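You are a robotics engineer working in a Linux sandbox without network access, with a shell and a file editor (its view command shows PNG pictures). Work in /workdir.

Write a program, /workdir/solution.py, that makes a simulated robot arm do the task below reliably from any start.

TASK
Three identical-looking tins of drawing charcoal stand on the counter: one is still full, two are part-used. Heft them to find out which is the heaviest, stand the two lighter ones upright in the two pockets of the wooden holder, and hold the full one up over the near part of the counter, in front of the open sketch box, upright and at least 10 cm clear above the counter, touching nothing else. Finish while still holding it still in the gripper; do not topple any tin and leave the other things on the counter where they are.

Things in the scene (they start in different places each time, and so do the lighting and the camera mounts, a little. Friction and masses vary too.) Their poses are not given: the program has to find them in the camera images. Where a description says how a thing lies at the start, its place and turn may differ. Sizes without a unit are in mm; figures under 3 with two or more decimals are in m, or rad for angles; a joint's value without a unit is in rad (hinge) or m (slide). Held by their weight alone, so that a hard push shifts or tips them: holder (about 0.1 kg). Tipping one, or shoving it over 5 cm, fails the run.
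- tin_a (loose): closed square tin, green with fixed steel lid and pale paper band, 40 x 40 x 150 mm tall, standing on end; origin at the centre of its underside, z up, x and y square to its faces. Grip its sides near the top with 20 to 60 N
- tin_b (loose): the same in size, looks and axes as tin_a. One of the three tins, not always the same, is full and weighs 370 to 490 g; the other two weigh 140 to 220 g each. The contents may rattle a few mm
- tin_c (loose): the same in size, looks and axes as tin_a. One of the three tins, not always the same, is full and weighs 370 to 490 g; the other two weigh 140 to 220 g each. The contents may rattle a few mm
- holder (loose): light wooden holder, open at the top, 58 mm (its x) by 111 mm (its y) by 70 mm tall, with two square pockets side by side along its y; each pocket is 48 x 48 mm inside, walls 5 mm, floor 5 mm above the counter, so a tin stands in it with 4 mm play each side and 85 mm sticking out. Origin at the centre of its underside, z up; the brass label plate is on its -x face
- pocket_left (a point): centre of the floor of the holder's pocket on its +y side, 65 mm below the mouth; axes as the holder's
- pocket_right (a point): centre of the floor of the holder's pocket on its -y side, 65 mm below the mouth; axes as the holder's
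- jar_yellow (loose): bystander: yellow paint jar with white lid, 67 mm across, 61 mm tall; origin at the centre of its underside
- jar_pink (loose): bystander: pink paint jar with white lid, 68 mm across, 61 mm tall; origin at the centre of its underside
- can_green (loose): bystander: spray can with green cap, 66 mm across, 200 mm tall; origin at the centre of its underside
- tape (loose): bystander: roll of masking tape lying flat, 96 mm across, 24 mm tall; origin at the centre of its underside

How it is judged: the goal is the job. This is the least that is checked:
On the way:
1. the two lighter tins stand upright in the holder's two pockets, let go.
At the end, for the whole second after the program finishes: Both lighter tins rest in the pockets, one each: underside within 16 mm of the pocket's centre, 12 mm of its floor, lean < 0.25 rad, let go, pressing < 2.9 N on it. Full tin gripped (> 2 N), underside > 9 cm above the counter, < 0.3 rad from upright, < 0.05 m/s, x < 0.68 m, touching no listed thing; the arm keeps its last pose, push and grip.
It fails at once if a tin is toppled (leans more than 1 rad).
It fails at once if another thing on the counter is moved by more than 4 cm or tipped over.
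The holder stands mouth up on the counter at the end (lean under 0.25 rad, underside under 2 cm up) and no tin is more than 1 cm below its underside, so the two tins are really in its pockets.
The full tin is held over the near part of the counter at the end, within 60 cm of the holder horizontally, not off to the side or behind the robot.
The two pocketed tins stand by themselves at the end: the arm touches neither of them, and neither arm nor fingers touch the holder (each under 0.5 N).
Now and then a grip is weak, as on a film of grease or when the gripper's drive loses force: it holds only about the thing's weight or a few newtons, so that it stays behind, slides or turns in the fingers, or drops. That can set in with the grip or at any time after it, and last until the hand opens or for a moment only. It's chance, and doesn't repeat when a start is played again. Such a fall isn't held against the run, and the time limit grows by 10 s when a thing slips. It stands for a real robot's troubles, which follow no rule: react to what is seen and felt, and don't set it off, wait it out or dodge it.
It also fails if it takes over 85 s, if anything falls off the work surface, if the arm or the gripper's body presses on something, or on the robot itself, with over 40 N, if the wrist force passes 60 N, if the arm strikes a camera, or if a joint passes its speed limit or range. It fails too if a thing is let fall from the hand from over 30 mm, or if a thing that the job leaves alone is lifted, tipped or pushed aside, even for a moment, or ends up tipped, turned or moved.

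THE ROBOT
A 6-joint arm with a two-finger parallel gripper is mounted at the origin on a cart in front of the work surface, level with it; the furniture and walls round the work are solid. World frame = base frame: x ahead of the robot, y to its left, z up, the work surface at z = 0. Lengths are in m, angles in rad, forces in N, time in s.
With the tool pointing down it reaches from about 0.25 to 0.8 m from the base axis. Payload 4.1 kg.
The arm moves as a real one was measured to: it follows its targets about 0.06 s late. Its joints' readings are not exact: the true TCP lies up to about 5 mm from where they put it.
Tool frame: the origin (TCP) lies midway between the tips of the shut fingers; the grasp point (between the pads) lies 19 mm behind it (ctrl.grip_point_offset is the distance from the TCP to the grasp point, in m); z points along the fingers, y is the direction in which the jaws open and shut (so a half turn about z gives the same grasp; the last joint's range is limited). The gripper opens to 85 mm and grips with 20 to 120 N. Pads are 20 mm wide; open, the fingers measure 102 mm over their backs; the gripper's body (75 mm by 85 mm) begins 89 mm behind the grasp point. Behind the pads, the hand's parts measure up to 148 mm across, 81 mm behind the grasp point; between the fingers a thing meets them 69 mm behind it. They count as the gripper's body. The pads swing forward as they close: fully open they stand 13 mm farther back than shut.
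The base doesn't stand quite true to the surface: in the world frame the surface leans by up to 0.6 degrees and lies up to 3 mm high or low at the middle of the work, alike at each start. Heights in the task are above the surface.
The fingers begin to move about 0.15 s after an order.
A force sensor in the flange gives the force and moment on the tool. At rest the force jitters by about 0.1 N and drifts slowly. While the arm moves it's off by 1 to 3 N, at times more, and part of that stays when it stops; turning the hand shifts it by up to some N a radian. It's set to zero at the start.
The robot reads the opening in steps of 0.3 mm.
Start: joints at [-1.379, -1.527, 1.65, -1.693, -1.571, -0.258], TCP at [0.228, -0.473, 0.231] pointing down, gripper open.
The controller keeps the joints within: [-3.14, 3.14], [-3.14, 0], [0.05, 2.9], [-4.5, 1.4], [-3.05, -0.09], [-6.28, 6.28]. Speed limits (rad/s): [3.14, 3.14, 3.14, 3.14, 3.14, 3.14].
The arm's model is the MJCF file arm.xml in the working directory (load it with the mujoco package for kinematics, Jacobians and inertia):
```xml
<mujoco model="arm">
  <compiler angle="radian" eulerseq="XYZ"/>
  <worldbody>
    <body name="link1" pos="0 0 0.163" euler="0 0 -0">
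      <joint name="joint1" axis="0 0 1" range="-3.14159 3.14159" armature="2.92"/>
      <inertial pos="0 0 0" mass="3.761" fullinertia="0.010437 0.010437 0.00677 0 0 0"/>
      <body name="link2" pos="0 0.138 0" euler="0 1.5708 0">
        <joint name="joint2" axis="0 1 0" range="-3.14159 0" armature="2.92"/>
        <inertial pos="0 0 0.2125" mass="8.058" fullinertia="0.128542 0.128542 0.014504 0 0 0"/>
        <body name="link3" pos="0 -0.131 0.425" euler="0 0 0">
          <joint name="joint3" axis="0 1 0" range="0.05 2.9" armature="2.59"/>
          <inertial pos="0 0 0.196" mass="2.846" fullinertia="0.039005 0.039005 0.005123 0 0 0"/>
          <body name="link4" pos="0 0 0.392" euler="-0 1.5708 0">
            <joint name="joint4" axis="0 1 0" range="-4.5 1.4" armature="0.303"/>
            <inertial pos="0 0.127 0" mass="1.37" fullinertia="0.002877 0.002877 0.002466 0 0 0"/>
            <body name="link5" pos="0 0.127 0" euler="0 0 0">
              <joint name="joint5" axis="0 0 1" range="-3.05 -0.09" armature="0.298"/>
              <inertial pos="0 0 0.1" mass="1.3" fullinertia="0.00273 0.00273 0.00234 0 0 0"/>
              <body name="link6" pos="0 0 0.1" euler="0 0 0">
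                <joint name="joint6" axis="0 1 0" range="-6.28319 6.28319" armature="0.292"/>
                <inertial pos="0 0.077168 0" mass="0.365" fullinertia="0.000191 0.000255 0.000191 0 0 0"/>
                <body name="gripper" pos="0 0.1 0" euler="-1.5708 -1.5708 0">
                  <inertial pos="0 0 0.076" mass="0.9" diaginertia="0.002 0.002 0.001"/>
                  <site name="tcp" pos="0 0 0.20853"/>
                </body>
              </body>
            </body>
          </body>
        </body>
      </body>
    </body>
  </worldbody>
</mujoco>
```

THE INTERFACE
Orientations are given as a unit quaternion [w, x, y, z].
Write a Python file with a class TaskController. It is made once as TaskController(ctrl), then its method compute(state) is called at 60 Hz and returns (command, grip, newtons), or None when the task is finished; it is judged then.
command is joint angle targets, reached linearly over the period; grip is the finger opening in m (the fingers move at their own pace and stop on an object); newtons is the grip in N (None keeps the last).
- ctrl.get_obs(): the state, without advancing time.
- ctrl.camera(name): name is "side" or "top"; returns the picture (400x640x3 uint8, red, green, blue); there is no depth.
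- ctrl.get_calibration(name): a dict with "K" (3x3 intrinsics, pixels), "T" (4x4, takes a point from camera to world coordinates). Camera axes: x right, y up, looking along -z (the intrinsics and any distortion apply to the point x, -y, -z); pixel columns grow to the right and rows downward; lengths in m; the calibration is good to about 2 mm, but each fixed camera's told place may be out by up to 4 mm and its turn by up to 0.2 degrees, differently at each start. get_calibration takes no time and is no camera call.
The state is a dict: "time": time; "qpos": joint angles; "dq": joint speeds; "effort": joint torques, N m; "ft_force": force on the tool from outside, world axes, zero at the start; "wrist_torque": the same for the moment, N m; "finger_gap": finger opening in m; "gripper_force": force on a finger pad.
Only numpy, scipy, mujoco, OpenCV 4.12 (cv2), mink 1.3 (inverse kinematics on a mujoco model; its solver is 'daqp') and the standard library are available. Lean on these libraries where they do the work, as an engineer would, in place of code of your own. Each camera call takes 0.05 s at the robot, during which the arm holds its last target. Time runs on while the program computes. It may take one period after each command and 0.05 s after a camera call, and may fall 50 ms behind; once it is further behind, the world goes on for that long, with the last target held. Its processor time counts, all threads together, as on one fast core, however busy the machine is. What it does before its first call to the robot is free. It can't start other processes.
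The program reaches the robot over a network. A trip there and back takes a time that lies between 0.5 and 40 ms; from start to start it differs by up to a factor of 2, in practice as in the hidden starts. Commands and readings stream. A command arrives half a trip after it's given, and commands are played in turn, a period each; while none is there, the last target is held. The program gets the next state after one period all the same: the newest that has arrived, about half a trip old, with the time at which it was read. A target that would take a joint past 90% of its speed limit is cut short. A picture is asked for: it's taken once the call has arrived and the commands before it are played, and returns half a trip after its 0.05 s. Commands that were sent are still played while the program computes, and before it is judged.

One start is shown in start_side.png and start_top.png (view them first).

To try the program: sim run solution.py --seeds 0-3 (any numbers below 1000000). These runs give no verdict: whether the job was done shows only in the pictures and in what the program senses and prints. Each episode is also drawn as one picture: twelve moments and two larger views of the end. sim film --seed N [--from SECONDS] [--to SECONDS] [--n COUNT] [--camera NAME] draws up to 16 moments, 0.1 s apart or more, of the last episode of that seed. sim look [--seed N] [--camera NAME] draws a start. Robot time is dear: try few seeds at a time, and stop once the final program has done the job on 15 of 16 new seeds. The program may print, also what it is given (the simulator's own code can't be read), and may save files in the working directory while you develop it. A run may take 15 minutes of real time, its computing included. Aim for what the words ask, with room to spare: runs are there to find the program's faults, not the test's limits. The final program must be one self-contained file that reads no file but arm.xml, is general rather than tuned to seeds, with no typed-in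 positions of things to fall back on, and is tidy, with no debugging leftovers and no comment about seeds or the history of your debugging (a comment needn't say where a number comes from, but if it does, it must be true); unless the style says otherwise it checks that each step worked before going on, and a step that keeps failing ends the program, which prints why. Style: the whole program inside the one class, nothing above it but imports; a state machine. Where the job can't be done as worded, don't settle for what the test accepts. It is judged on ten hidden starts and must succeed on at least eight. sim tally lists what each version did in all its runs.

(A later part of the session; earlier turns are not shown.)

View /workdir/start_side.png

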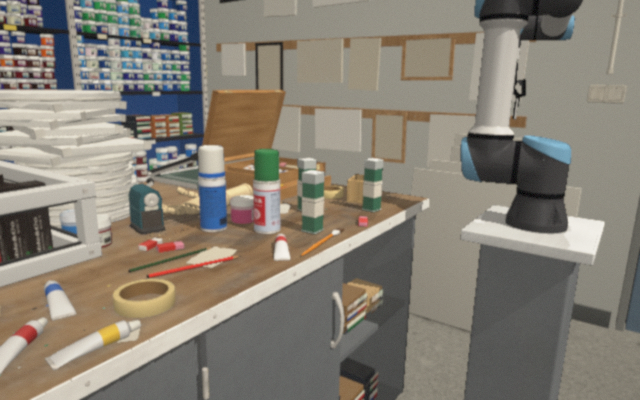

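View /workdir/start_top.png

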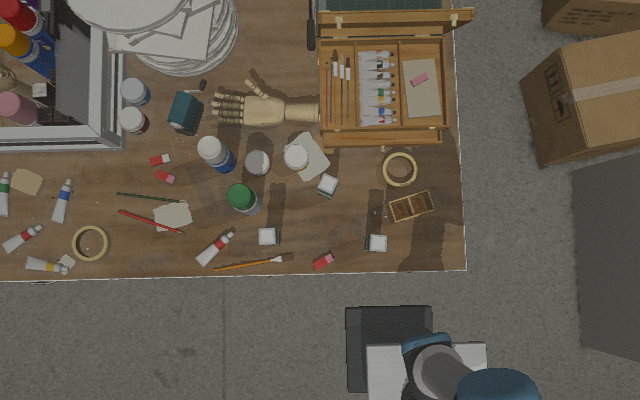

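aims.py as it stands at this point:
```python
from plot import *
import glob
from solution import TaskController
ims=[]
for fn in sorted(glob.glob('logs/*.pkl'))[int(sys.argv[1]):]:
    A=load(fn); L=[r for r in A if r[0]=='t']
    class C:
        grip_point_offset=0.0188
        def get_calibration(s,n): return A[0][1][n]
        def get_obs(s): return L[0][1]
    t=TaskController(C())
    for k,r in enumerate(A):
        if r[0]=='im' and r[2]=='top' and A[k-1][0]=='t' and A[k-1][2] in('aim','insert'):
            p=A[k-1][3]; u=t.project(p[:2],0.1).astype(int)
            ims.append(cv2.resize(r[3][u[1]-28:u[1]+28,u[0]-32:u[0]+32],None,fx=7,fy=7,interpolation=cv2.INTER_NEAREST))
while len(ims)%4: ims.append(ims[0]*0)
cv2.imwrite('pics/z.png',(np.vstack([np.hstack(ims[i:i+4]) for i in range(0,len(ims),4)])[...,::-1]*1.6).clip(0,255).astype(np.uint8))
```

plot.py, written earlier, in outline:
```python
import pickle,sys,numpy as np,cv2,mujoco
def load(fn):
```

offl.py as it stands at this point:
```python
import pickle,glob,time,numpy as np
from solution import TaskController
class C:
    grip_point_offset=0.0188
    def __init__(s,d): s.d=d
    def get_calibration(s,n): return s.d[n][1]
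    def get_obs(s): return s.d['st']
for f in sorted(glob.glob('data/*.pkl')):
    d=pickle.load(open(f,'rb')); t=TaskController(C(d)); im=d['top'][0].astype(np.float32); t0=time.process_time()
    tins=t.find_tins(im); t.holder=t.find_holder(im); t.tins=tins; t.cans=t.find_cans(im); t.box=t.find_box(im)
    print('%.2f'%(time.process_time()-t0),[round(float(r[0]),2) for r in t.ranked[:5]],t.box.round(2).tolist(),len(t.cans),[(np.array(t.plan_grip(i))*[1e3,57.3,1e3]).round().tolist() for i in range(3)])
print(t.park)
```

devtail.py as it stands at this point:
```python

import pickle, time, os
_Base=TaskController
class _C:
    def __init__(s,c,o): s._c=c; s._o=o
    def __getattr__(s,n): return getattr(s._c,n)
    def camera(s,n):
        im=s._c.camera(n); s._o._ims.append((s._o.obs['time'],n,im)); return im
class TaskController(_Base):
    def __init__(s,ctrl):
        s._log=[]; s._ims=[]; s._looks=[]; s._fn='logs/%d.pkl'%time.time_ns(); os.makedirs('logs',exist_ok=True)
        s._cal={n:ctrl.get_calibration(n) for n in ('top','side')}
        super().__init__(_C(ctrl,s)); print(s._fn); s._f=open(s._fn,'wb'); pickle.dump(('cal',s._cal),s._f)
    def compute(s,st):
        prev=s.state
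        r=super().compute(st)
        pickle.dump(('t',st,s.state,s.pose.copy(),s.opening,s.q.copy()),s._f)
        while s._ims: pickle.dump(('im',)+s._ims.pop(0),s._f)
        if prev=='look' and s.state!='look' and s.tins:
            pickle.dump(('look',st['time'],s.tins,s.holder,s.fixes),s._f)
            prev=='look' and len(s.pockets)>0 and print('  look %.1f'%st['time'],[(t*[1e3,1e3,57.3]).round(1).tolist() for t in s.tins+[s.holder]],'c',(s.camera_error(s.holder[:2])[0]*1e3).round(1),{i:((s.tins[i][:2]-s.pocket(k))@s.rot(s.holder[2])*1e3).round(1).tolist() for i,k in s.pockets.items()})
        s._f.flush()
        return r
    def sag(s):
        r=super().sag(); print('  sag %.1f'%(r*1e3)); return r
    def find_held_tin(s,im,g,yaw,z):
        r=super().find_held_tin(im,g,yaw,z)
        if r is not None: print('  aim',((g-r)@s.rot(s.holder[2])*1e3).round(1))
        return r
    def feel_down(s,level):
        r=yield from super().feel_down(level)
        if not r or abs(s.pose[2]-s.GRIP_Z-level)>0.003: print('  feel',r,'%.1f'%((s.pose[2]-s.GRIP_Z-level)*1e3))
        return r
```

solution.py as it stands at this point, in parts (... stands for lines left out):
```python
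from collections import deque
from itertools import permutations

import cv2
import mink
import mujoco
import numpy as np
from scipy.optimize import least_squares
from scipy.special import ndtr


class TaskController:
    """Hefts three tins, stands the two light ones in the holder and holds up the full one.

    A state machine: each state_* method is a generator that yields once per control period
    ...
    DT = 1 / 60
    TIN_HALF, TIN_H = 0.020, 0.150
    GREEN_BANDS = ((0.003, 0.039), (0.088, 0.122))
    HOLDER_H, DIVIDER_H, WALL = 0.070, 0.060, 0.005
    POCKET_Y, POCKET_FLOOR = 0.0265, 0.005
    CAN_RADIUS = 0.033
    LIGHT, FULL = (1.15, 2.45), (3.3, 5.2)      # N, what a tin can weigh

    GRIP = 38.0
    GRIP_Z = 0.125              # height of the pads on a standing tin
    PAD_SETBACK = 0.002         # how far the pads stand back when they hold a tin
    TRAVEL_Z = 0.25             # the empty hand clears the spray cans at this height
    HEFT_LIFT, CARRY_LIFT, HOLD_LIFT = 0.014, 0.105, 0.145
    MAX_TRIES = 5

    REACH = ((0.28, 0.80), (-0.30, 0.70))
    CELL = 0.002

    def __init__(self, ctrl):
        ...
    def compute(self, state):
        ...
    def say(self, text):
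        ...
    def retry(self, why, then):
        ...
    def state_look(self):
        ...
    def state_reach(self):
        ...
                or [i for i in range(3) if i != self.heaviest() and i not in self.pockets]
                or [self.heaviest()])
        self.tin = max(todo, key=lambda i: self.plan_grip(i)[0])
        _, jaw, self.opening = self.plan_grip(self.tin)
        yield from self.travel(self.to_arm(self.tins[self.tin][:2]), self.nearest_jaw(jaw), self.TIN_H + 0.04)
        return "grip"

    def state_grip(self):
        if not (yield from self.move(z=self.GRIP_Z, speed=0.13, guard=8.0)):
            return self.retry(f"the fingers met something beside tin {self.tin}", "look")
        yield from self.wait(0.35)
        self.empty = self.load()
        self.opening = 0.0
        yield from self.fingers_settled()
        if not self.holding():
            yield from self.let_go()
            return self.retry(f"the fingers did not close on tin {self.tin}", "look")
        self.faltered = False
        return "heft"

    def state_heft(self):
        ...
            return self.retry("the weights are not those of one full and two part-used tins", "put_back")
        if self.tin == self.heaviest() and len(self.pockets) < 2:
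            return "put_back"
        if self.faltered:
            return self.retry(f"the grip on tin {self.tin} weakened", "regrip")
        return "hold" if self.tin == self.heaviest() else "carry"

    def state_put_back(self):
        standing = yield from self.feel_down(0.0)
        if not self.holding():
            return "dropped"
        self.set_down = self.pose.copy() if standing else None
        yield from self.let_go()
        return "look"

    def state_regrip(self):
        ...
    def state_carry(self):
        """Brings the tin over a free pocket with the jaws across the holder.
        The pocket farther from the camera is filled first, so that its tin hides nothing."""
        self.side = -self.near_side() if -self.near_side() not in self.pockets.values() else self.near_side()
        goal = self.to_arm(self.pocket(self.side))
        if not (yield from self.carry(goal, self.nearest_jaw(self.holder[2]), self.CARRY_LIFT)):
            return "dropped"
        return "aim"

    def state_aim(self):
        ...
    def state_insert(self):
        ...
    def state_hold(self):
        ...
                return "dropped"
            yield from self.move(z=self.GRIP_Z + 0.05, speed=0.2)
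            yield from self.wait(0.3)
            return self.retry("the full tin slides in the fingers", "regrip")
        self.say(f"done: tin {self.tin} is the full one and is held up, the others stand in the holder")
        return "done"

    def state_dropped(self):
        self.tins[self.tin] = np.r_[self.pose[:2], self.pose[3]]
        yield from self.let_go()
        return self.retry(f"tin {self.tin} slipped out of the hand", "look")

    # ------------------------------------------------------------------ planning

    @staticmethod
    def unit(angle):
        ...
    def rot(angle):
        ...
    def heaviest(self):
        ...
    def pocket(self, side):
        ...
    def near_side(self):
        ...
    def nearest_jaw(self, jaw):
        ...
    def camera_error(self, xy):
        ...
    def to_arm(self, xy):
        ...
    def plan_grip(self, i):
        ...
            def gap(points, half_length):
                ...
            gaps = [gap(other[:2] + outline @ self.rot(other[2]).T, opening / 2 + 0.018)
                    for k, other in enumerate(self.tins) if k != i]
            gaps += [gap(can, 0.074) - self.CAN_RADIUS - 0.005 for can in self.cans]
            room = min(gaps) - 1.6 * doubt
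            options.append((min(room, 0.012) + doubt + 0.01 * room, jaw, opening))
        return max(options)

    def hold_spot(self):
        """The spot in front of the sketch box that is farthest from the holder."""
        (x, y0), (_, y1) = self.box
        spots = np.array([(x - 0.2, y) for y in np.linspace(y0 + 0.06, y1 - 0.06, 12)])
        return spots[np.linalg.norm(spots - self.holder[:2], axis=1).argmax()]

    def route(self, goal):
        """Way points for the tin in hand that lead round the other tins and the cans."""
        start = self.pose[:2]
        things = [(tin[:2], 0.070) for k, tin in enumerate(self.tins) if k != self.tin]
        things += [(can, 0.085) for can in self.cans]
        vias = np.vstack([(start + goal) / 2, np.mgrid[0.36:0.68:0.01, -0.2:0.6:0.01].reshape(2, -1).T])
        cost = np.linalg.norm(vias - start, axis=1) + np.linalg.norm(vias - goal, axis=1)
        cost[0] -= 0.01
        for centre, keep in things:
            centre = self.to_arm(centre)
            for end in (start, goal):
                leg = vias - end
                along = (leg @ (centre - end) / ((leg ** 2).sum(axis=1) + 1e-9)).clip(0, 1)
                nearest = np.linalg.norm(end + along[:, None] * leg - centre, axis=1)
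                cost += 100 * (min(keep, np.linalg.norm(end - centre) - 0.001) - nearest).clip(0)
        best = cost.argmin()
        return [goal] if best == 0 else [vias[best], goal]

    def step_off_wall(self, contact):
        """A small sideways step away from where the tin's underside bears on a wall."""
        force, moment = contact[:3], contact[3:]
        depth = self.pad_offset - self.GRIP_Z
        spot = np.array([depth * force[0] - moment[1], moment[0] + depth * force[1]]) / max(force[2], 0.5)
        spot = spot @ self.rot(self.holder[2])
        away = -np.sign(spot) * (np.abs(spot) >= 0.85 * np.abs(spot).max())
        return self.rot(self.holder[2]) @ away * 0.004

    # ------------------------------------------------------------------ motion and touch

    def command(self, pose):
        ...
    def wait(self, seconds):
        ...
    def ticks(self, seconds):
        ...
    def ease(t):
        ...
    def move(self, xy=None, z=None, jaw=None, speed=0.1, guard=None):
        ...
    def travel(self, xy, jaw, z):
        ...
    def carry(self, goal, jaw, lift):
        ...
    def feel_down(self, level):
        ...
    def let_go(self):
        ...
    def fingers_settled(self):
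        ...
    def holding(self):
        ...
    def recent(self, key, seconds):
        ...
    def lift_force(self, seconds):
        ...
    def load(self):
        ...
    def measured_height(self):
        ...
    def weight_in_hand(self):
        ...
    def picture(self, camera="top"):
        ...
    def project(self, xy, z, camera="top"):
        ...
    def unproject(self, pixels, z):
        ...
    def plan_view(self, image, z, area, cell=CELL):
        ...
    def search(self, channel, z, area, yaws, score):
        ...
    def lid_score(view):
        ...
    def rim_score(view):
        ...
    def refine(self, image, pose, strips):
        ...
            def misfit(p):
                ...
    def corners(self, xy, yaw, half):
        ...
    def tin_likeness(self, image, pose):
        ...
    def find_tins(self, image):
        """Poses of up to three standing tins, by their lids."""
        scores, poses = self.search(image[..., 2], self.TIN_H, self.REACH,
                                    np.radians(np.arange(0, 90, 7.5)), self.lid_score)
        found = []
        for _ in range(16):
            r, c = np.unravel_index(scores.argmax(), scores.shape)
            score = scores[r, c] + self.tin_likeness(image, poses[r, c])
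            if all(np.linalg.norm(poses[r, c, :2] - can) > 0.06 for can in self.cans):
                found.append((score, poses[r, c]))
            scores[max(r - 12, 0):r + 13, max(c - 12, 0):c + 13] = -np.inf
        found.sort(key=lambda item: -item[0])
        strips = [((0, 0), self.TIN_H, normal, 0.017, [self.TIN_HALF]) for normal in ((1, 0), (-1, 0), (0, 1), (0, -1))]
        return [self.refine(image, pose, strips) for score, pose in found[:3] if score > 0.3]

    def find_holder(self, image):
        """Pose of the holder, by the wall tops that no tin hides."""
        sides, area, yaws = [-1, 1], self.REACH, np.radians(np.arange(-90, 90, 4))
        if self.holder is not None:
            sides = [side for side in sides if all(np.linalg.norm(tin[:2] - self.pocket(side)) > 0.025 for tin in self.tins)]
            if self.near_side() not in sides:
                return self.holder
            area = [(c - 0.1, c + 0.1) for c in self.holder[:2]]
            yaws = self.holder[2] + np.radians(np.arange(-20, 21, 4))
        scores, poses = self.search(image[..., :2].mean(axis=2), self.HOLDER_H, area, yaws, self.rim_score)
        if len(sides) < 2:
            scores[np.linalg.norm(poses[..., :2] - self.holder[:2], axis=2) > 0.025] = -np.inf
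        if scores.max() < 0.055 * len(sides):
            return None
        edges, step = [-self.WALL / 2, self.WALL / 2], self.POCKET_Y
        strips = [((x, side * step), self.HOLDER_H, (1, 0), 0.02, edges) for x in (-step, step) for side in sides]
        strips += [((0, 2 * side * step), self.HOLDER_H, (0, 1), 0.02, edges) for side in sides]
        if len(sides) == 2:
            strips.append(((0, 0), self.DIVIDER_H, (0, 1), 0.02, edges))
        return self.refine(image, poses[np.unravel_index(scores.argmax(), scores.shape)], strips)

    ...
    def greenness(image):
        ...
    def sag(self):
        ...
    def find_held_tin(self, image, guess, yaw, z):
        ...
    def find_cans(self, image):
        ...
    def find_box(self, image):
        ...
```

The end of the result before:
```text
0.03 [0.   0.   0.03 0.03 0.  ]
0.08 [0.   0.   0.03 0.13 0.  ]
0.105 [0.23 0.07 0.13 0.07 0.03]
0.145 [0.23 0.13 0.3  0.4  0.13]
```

```bash
cd /workdir; python - <<'E'
s=open('solution.py').read()
def rep(a,b):
    global s
    assert s.count(a)==1,a
    s=s.replace(a,b)
def between(a,b,new):
    global s
    i=s.index(a); j=s.index(b,i); s=s[:i]+new+s[j:]
rep("0.014, 0.105, 0.145","0.014, 0.100, 0.140")
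rep("self.pose.copy() if standing else None","self.pose.copy() if standing and not self.faltered else None")
rep('f"the fingers did not close on tin {self.tin}"','f"tin {self.tin} is not standing between the fingers"')
between('    def hold_spot','    def route','''    def hold_spot(self):
        """The nearest spot that is well in front of the sketch box and away from the holder."""
        (x, y0), (_, y1) = self.box
        spots = np.mgrid[x - 0.24:x - 0.15:0.01, y0 + 0.06:y1 - 0.05:0.01].reshape(2, -1).T
        crowding = (0.17 - np.linalg.norm(spots - self.holder[:2], axis=1)).clip(0)
        return spots[(np.linalg.norm(spots - self.pose[:2], axis=1) + 10 * crowding).argmin()]

''')
rep('''        vias = np.vstack([(start + goal) / 2, np.mgrid[0.36:0.68:0.01, -0.2:0.6:0.01].reshape(2, -1).T])
''','''        (x0, y0), (x1, y1) = np.minimum(start, goal) - 0.1, np.maximum(start, goal) + 0.1
        vias = np.vstack([(start + goal) / 2, np.mgrid[x0:x1:0.01, y0:y1:0.01].reshape(2, -1).T])
''')
rep('''        self.side = -self.near_side() if -self.near_side() not in self.pockets.values() else self.near_side()
''','''        near = self.near_side()
        self.side = near if -near in self.pockets.values() else -near
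''')
rep('''        strips = [((0, 0), self.TIN_H, normal, 0.017, [self.TIN_HALF]) for normal in ((1, 0), (-1, 0), (0, 1), (0, -1))]
''','''        strips = [((0, 0), self.TIN_H, normal, 0.017, [self.TIN_HALF])
                  for normal in ((1, 0), (-1, 0), (0, 1), (0, -1))]
''')
rep('''            sides = [side for side in sides if all(np.linalg.norm(tin[:2] - self.pocket(side)) > 0.025 for tin in self.tins)]
''','''            sides = [side for side in sides
                     if all(np.linalg.norm(tin[:2] - self.pocket(side)) > 0.025 for tin in self.tins)]
''')
rep('''    def state_grip(self):
''','''    def state_grip(self):
        """Lowers the open fingers round the tin and closes them."""
''')
rep('''    def state_put_back(self):
''','''    def state_put_back(self):
        """Stands the weighed tin where it was."""
''')
rep('''    def state_dropped(self):
''','''    def state_dropped(self):
        """The tin has left the hand: opens the fingers and goes to see where it is."""
''')
open('solution.py','w').write(s)
E
cat > mc.py <<'E'
import pickle,glob,numpy as np
from solution import TaskController
class C:
    grip_point_offset=0.0188
    def __init__(s,d): s.d=d
    def get_calibration(s,n): return s.d[n][1]
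    def get_obs(s): return s.d['st']
worst=[]
for f in sorted(glob.glob('data/*.pkl')):
    d=pickle.load(open(f,'rb')); t=TaskController(C(d)); im=d['top'][0].astype(np.float32)
    t.cans,t.box=t.find_cans(im),t.find_box(im); T=t.find_tins(im); t.holder=t.find_holder(im); t.tins=T; assert len(T)==3
    w=1;wc=1;xm=1
    for i in range(3):
        t.tin=i; t.pose[:2]=T[i][:2]
        for g in (t.pocket(1),t.pocket(-1)):
            P=[T[i][:2]]+t.route(g); S=np.vstack([np.linspace(a,b,100) for a,b in zip(P,P[1:])]); xm=min(xm,S[:,0].min())
            w=min([w]+[np.linalg.norm(S-T[k][:2],axis=1).min() for k in range(3) if k!=i]); wc=min([wc]+[np.linalg.norm(S-c,axis=1).min() for c in t.cans])
    worst.append((w,wc,xm))
print(np.min(worst,0))
E
python mc.py
cat solution.py devtail.py > inj.py; cat >> inj.py <<'E'
_D=TaskController
class TaskController(_D):
    PLAN=None
    def compute(s,st):
        r=super().compute(st)
        if r is None or s.holder is None: return r
        if s.PLAN is None:
            s.PLAN=list(PLANS[int(s.holder[0]>.5)]); s._n=0; s._prev=None; s._left=0
        s._n=s._n+1 if s.state==s._prev else 0; s._prev=s.state
        if s.PLAN and s.state==s.PLAN[0][0] and s._n==s.PLAN[0][1] and len(s.pockets)>=s.PLAN[0][3]:
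            print('  INJECT',s.PLAN[0],st['time']); s._left=s.PLAN.pop(0)[2]
        if s._left>0:
            s._left-=1; return r[0],0.0405,r[2]
        return r
PLANS=[[('heft',30,3,1),('hold',50,6,0)],[('heft',1,60,0),('carry',60,5,0)]]
E
sim run inj.py --seeds 11,13 | grep -v "printed"
```

```text
[0.05380104 0.08797693 0.37075345]
seed 11: ran (80.36 s, 0.74 s of it while the program computed)
  peaks (forces smoothed over 0.04 s; joint_speed as a share of its limit): {'wrist_N': 24.13, 'joint_speed': 0.7}
    logs/1799220892184409180.pkl
    [  6.4 s] tin 2 does not hang freely
      feel False -12.1
    [ 11.0 s] tin 2 weighs 4.15 N
    [ 20.5 s] tin 0 weighs 1.75 N
    [ 30.0 s] tin 1 weighs 2.00 N
      aim [2.4 2. ]
      look 40.5 [[572.2, 229.2, 84.3], [485.2, 7.9, 68.0], [388.4, 176.9, 62.5], [494.2, 33.1, -21.3]] c [ 6.5 -1. ] {1: [0.8, -0.3]}
      INJECT ('heft', 30, 3, 1) 44.5833
    [ 45.5 s] tin 0 weighs 1.79 N
    [ 45.5 s] the grip on tin 0 weakened
      feel True 4.1
    [ 49.4 s] tin 0 weighs 1.76 N
      aim [ 1.1 -0.1]
      look 58.5 [[504.4, 57.9, 68.3], [485.3, 8.3, 68.0], [388.4, 176.9, 62.5], [494.2, 33.1, -21.3]] c [ 6.5 -1. ] {0: [0.5, 0.3], 1: [0.7, 0.2]}
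    [ 63.5 s] tin 2 weighs 4.19 N
      INJECT ('hold', 50, 6, 0) 64.375
      sag 35.4
      sag 35.2
    [ 68.2 s] the full tin slides in the fingers
      feel True 38.1
      look 71.3 [[504.4, 57.8, 68.3], [485.4, 8.4, 68.1], [386.7, 173.0, 62.5], [494.2, 33.1, -21.3]] c [ 6.5 -1. ] {0: [0.5, 0.2], 1: [0.8, 0.2]}
    [ 76.3 s] tin 2 weighs 4.21 N
      sag -3.0
      sag -3.0
    [ 79.0 s] done: tin 2 is the full one and is held up, the others stand in the holder
seed 13: ran (69.45 s, 0.79 s of it while the program computed)
  peaks (forces smoothed over 0.04 s; joint_speed as a share of its limit): {'wrist_N': 18.8, 'joint_speed': 0.71}
    logs/1799220892210202608.pkl
      INJECT ('heft', 1, 60, 0) 3.9417
    [  5.4 s] tin 1 does not hang freely
      feel True 9.7
    [  8.6 s] tin 1 weighs 1.93 N
    [ 17.0 s] tin 2 weighs 1.53 N
    [ 26.7 s] tin 0 weighs 4.25 N
    [ 36.1 s] tin 1 weighs 1.92 N
      INJECT ('carry', 60, 5, 0) 37.0917
      sag 14.1
      aim [ 1.4 -1.8]
      feel True 11.5
      look 44.8 [[544.9, 393.8, 16.0], [568.2, -55.2, 78.7], [476.8, 282.3, -2.5], [572.7, -29.4, -10.9]] c [ 0.6 -0.2] {1: [0.5, 0.2]}
    [ 49.9 s] tin 2 weighs 1.54 N
      aim [ 0.7 -0.9]
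      look 59.6 [[544.9, 393.8, 16.0], [568.1, -55.2, 78.7], [578.3, -3.7, 78.4], [572.7, -29.4, -10.9]] c [ 0.6 -0.2] {1: [0.5, 0.2], 2: [0.7, -0.3]}
    [ 64.8 s] tin 0 weighs 4.25 N
      sag -1.0
      sag -0.9
    [ 68.1 s] done: tin 0 is the full one and is held up, the others stand in the holder
seed 11 drawn, picture: /workdir/pics/film_49_11.png
seed 13 drawn, picture: /workdir/pics/film_49_13.png
2 run
```

```bash
cd /workdir; sed -i 's/^    worst.append.*/    worst.append((w,wc,xm)); print(f[-8:],np.round([w,wc],3),[((x[:2]-t.holder[:2])@t.rot(t.holder[2])*1e3).round().tolist() for x in T if np.linalg.norm(x[:2]-t.holder[:2])<.16], round(min(np.linalg.norm(T[a][:2]-T[b][:2]) for a,b in((0,1),(0,2),(1,2))),3))/' mc.py; python mc.py
```

```text
1921.pkl [0.072 0.141] [[70.0, 93.0], [-79.0, 90.0]] 0.149
4832.pkl [0.078 0.129] [] 0.104
3001.pkl [0.072 0.235] [] 0.129
6465.pkl [0.063 0.182] [[-25.0, 144.0]] 0.133
6290.pkl [0.071 0.152] [[-85.0, 117.0]] 0.145
2023.pkl [0.071 0.193] [] 0.136
7165.pkl [0.07  0.223] [] 0.09
6160.pkl [0.071 0.129] [] 0.165
0416.pkl [0.072 0.095] [] 0.089
5309.pkl [0.071 0.096] [] 0.106
6282.pkl [0.071 0.089] [] 0.128
2469.pkl [0.084 0.223] [] 0.097
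9590.pkl [0.07  0.133] [] 0.085
7266.pkl [0.073 0.107] [[-132.0, 76.0]] 0.132
8329.pkl [0.063 0.089] [] 0.154
0112.pkl [0.07  0.096] [] 0.149
0784.pkl [0.054 0.148] [[-81.0, 130.0]] 0.145
6293.pkl [0.072 0.096] [[-58.0, 133.0]] 0.165
3658.pkl [0.071 0.108] [] 0.093
9775.pkl [0.07  0.088] [] 0.072
2721.pkl [0.072 0.11 ] [] 0.123
9090.pkl [0.07  0.226] [] 0.163
9555.pkl [0.071 0.217] [[-81.0, 29.0]] 0.09
8232.pkl [0.07 0.12] [] 0.139
[0.05380104 0.08797693 0.37075345]
```

```bash
cd /workdir; python - <<'E'
s=open('solution.py').read()
i=s.index('    def route('); j=s.index('    def step_off_wall')
s=s[:i]+'''    def route(self, goal):
        """Way points for the tin in hand: the shortest way round the other tins and the cans,
        with a charge for each stop and a heavy one for passing too close."""
        things = [(self.to_arm(tin[:2]), 0.070) for k, tin in enumerate(self.tins) if k != self.tin]
        things += [(self.to_arm(can), 0.085) for can in self.cans]
        ring = self.unit(np.radians(np.arange(0, 360, 30))).T
        nodes = np.vstack([goal, self.pose[:2]] + [centre + 1.15 * keep * ring for centre, keep in things])
        legs = nodes[None] - nodes[:, None]
        length = np.linalg.norm(legs, axis=2) + 1e-9
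        cost = length + 0.05
        for centre, keep in things:
            offset = (centre - nodes)[:, None]
            along = ((legs * offset).sum(axis=2) / length ** 2).clip(0, 1)
            nearest = np.linalg.norm(along[..., None] * legs - offset, axis=2)
            allowed = np.full(len(nodes), keep)
            allowed[:2] = np.minimum(keep, np.linalg.norm(nodes[:2] - centre, axis=1) - 0.001)
            cost += 100 * (np.minimum.outer(allowed, allowed) - nearest).clip(0)
        _, toward_goal = dijkstra(cost, indices=0, return_predecessors=True)
        path = [toward_goal[1]]
        while path[-1] != 0:
            path.append(toward_goal[path[-1]])
        return nodes[path]

'''+s[j:]
s=s.replace("from scipy.special","from scipy.sparse.csgraph import dijkstra\nfrom scipy.special")
open('solution.py','w').write(s)
E
sed -i 's/+t.route(g);/+list(t.route(g)); nl=max(globals().get("nl",0),len(P)-1);/' mc.py; echo 'print(nl)' >> mc.py; python mc.py | tail -9; sim run solution.py --seeds 1000-1007 | grep -v "printed\|drawn"
```

```text
6293.pkl [0.077 0.096] [[-58.0, 133.0]] 0.165
3658.pkl [0.071 0.108] [] 0.093
9775.pkl [0.07  0.088] [] 0.072
2721.pkl [0.07 0.11] [] 0.123
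9090.pkl [0.073 0.226] [] 0.163
9555.pkl [0.073 0.217] [[-81.0, 29.0]] 0.09
8232.pkl [0.073 0.12 ] [] 0.139
[0.06950284 0.08797693 0.36174257]
3
seed 1000: ran (56.71 s, 0.72 s of it while the program computed)
  peaks (forces smoothed over 0.04 s; joint_speed as a share of its limit): {'wrist_N': 10.39, 'joint_speed': 0.7}
    [  5.4 s] tin 1 weighs 1.66 N
    [ 13.4 s] tin 0 weighs 4.10 N
    [ 23.2 s] tin 2 weighs 1.81 N
    [ 39.0 s] tin 1 weighs 1.63 N
    [ 52.8 s] tin 0 weighs 4.12 N
    [ 55.4 s] done: tin 0 is the full one and is held up, the others stand in the holder
seed 1001: ran (67.07 s, 0.81 s of it while the program computed)
  peaks (forces smoothed over 0.04 s; joint_speed as a share of its limit): {'wrist_N': 9.31, 'joint_speed': 0.71}
    [  6.4 s] tin 0 weighs 1.95 N
    [ 15.1 s] tin 2 weighs 1.73 N
    [ 24.1 s] tin 1 weighs 4.21 N
    [ 33.1 s] tin 0 weighs 1.94 N
    [ 49.1 s] tin 2 weighs 1.72 N
    [ 63.3 s] tin 1 weighs 4.20 N
    [ 65.8 s] done: tin 1 is the full one and is held up, the others stand in the holder
seed 1002: ran (70.85 s, 0.69 s of it while the program computed)
  peaks (forces smoothed over 0.04 s; joint_speed as a share of its limit): {'wrist_N': 9.03, 'joint_speed': 0.71}
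    [  5.6 s] tin 2 weighs 1.90 N
    [ 14.0 s] tin 1 weighs 1.98 N
    [ 22.6 s] tin 0 weighs 4.16 N
    [ 32.5 s] tin 1 weighs 2.01 N
    [ 46.9 s] tin 2 does not hang freely
    [ 51.6 s] tin 2 weighs 1.82 N
    [ 66.2 s] tin 0 weighs 4.19 N
    [ 69.5 s] done: tin 0 is the full one and is held up, the others stand in the holder
seed 1003: ran (57.33 s, 0.72 s of it while the program computed)
  peaks (forces smoothed over 0.04 s; joint_speed as a share of its limit): {'wrist_N': 8.77, 'joint_speed': 0.71}
    [  5.7 s] tin 1 weighs 4.25 N
    [ 14.1 s] tin 0 weighs 1.57 N
    [ 22.7 s] tin 2 weighs 2.05 N
    [ 37.8 s] tin 0 weighs 1.58 N
    [ 53.5 s] tin 1 weighs 4.26 N
    [ 56.0 s] done: tin 1 is the full one and is held up, the others stand in the holder
seed 1004: ran (57.98 s, 0.7 s of it while the program computed)
  peaks (forces smoothed over 0.04 s; joint_speed as a share of its limit): {'wrist_N': 10.36, 'joint_speed': 0.7}
    [  6.1 s] tin 1 weighs 4.34 N
    [ 14.4 s] tin 0 weighs 1.82 N
    [ 23.4 s] tin 2 weighs 1.74 N
    [ 39.6 s] tin 0 weighs 1.82 N
    [ 54.2 s] tin 1 weighs 4.33 N
    [ 56.7 s] done: tin 1 is the full one and is held up, the others stand in the holder
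seed 1005: ran (52.24 s, 0.68 s of it while the program computed)
  peaks (forces smoothed over 0.04 s; joint_speed as a share of its limit): {'wrist_N': 19.87, 'joint_speed': 0.69}
    [  5.7 s] tin 1 weighs 4.11 N
    [ 14.2 s] tin 2 weighs 1.65 N
    [ 22.8 s] tin 0 weighs 1.97 N
    [ 38.6 s] tin 0 weighs 1.98 N
    [ 43.2 s] tin 0 touched a wall of the pocket
    [ 45.4 s] tin 0 touched a wall of the pocket
    [ 47.1 s] tin 0 touched a wall of the pocket
    [ 49.2 s] tin 0 touched a wall of the pocket
    [ 50.9 s] giving up after 5 tries: tin 0 touched a wall of the pocket
seed 1006: ran (59.4 s, 0.68 s of it while the program computed)
  peaks (forces smoothed over 0.04 s; joint_speed as a share of its limit): {'wrist_N': 9.4, 'joint_speed': 0.71}
    [  6.7 s] tin 0 weighs 4.09 N
    [ 16.2 s] tin 2 weighs 1.92 N
    [ 25.4 s] tin 1 weighs 1.79 N
    [ 41.0 s] tin 2 weighs 1.89 N
    [ 55.0 s] tin 0 weighs 4.08 N
    [ 58.1 s] done: tin 0 is the full one and is held up, the others stand in the holder
seed 1007: ran (69.58 s, 0.81 s of it while the program computed)
  peaks (forces smoothed over 0.04 s; joint_speed as a share of its limit): {'wrist_N': 9.72, 'joint_speed': 0.71}
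    [  7.0 s] tin 0 weighs 1.61 N
    [ 15.7 s] tin 2 weighs 1.71 N
    [ 24.0 s] tin 1 weighs 4.45 N
    [ 33.2 s] tin 0 weighs 1.60 N
    [ 49.5 s] tin 2 weighs 1.69 N
    [ 52.5 s] cannot see tin 2 over the pocket, going by feel
    [ 64.5 s] tin 1 weighs 4.47 N
    [ 68.3 s] done: tin 1 is the full one and is held up, the others stand in the holder
8 run
```

```bash
cd /workdir; cp pics/$(ls -t pics | grep _1005 | head -1) pics/f.png; sed -i "s/prev=='look' and len(s.pockets)>0 and print/print/" devtail.py; cat solution.py devtail.py > dev.py; sim run dev.py --seeds 1005,1007 | grep -v "printed\|drawn"; python aims.py -2
```

View /workdir/pics/f.png

View /workdir/pics/z.png

```text
seed 1005: ran (52.15 s, 0.57 s of it while the program computed)
  peaks (forces smoothed over 0.04 s; joint_speed as a share of its limit): {'wrist_N': 19.02, 'joint_speed': 0.69}
    logs/1799221293393664126.pkl
      look 0.2 [[511.7, 406.1, 13.8], [481.5, 233.3, 78.0], [597.2, 266.2, 58.7], [471.2, -6.1, 6.4]] c [0. 0.] {}
    [  5.6 s] tin 1 weighs 4.09 N
      look 9.0 [[511.8, 406.1, 13.9], [480.4, 230.3, 77.8], [597.3, 266.2, 58.6], [471.2, -6.1, 6.4]] c [0.6 3. ] {}
    [ 14.1 s] tin 2 weighs 1.64 N
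      look 17.5 [[511.8, 406.1, 14.0], [480.4, 230.3, 77.8], [595.1, 267.6, 58.1], [471.2, -6.1, 6.4]] c [3.1 2.4] {}
    [ 22.8 s] tin 0 weighs 1.98 N
      aim [ 0.2 -3. ]
      look 34.2 [[474.2, -33.1, 5.5], [480.4, 230.3, 77.9], [595.1, 267.6, 58.0], [468.4, 16.0, 5.7]] c [3.1 2.4] {}
    [ 38.8 s] tin 0 weighs 1.98 N
      aim [ 1.  -0.1]
      feel True 53.2
    [ 43.2 s] tin 0 touched a wall of the pocket
      feel True 62.7
    [ 44.8 s] tin 0 touched a wall of the pocket
      feel True 53.3
    [ 46.8 s] tin 0 touched a wall of the pocket
      feel True 53.3
    [ 48.8 s] tin 0 touched a wall of the pocket
      feel True 53.2
    [ 50.8 s] giving up after 5 tries: tin 0 touched a wall of the pocket
seed 1007: ran (69.79 s, 0.78 s of it while the program computed)
  peaks (forces smoothed over 0.04 s; joint_speed as a share of its limit): {'wrist_N': 9.69, 'joint_speed': 0.71}
    logs/1799221293434110373.pkl
      look 0.2 [[496.4, 365.7, 29.2], [508.9, 180.3, 82.8], [598.3, 240.4, 9.3], [475.1, 27.9, -13.9]] c [0. 0.] {}
    [  7.0 s] tin 0 weighs 1.60 N
      look 10.6 [[496.8, 365.4, 29.1], [508.9, 180.3, 82.9], [598.3, 240.5, 9.2], [475.1, 27.9, -13.9]] c [-0.2  0.4] {}
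    [ 15.7 s] tin 2 weighs 1.71 N
      look 19.0 [[496.8, 365.4, 29.0], [508.9, 180.3, 82.9], [596.0, 239.9, 8.3], [475.1, 27.9, -13.9]] c [1.8 1.4] {}
    [ 24.0 s] tin 1 weighs 4.47 N
      look 27.3 [[496.8, 365.4, 29.1], [509.1, 180.2, 83.0], [596.1, 239.9, 8.4], [475.1, 27.9, -13.9]] c [1.9 1.5] {}
    [ 33.2 s] tin 0 weighs 1.62 N
      aim [-0.2 -1.1]
      look 43.5 [[468.6, 1.7, 75.5], [509.0, 180.3, 83.2], [596.0, 240.0, 8.4], [475.0, 27.8, -14.1]] c [1.9 1.5] {0: [0.2, -0.4]}
    [ 49.4 s] tin 2 weighs 1.70 N
      aim [ 1.6 -2.2]
      look 59.8 [[468.6, 1.7, 75.4], [509.0, 180.3, 83.1], [482.2, 52.5, 76.6], [475.0, 27.8, -14.1]] c [1.9 1.5] {0: [0.2, -0.4], 2: [1.0, -0.7]}
    [ 64.7 s] tin 1 weighs 4.45 N
      sag -2.3
      sag -2.4
    [ 68.5 s] done: tin 1 is the full one and is held up, the others stand in the holder
2 run
```

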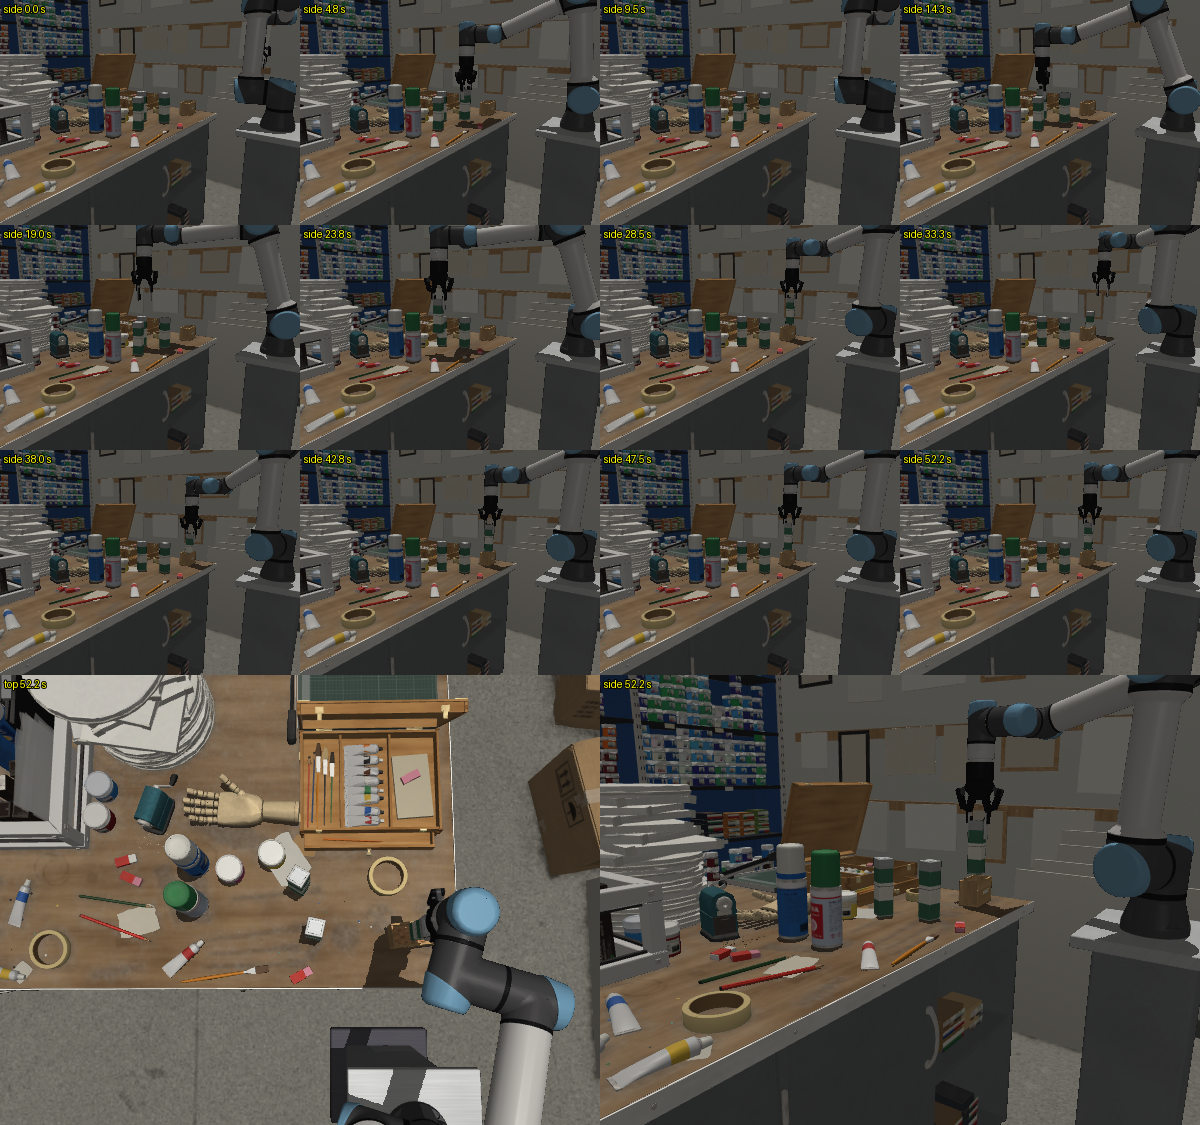

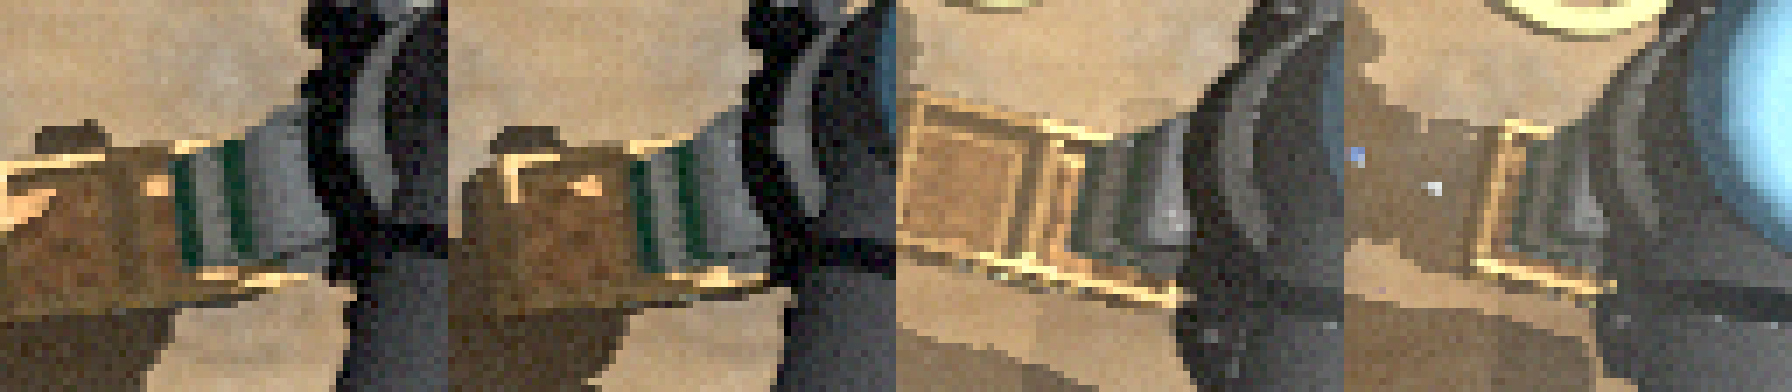

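```bash
cd /workdir; cat > ht.py <<'E'
from plot import *
import glob
from solution import TaskController
np.set_printoptions(precision=1,suppress=True); ims=[]
for fn in sorted(glob.glob('logs/*.pkl'))[3:]:
    A=load(fn); L=[r for r in A if r[0]=='t']
    class C:
        grip_point_offset=0.0188
        def get_calibration(s,n): return A[0][1][n]
        def get_obs(s): return L[0][1]
    t=TaskController(C()); h0=None
    for r in A:
        if r[0]=='im' and r[2]=='top': im=r[3].astype(np.float32)
        if r[0]=='look':
            if h0 is None: h0=r[3]; im0=im
            t.holder=h0; t.tins=r[2]
            n=sum(np.linalg.norm(x[:2]-h0[:2])<.04 for x in r[2])
            if n==1:
                sc,po=t.search(im[...,:2].mean(2),.07,[(c-.1,c+.1) for c in h0[:2]],h0[2]+np.radians(np.arange(-20,21,4)),t.rim_score)
                dd=np.linalg.norm(po[...,:2]-h0[:2],axis=2); h=t.find_holder(im)
                print(fn[-10:],'true %.3f other %.3f'%(sc[dd<.006].max(),sc[(dd>.006)&(dd<.025)].max()),None if h is None else (h-h0)*[1e3,1e3,57.3])
                if '393664126' in fn:
                    u=t.project(h0[:2],.07).astype(int); cv2.imwrite('pics/z.png',cv2.resize(np.hstack([i[u[1]-30:u[1]+30,u[0]-45:u[0]+45] for i in(im0,im)])[...,::-1]*1.6,None,fx=8,fy=8,interpolation=0).clip(0,255).astype(np.uint8))
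                break
E
python ht.py
```

View /workdir/pics/z.png

```text
625099.pkl true 0.198 other 0.162 [-0.3 -0.4 -0.5]
171739.pkl true 0.187 other 0.166 [-0.2  0.  -0.4]
949418.pkl true 0.195 other 0.151 [0.1 0.  0.1]
404437.pkl true 0.233 other 0.183 [-0.1 -0.2  0. ]
666747.pkl true 0.174 other 0.162 [-0.1  0.  -0.1]
921843.pkl true 0.169 other 0.144 [0.2 0.1 0.4]
400462.pkl true 0.185 other 0.143 [-0.2 -0.2 -0.2]
342212.pkl true 0.177 other 0.158 [-0.2 -0.3 -0.2]
377354.pkl true 0.214 other 0.161 [ 0.  -0.2  0. ]
771992.pkl true 0.168 other 0.124 [-0.3 -0.1 -0.4]
268725.pkl true 0.222 other 0.198 [-0.2 -0.4 -0.3]
266399.pkl true 0.181 other 0.132 [-0.1 -0.2  0.1]
871236.pkl true 0.207 other 0.168 [-0.1 -0.2 -0.1]
909296.pkl true 0.134 other 0.100 [-0.  -0.1  0.1]
545181.pkl true 0.208 other 0.161 [0.1 0.  0.3]
481189.pkl true 0.177 other 0.151 [-0.1 -0.2 -0.2]
895618.pkl true 0.180 other 0.153 [-0.1 -0.2 -0.3]
816032.pkl true 0.203 other 0.159 [-0.1 -0.2 -0.1]
983271.pkl true 0.151 other 0.112 [-3.9  2.2 -1.1]
666946.pkl true 0.205 other 0.162 [ 0.1 -0.   0.2]
409180.pkl true 0.206 other 0.161 [ 0.1 -0.   0.3]
202608.pkl true 0.134 other 0.097 [-0.  -0.1  0.1]
664126.pkl true 0.179 other 0.190 [-2.8 22.1 -0.7]
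110373.pkl true 0.198 other 0.152 [-0.1 -0.1 -0.2]
```

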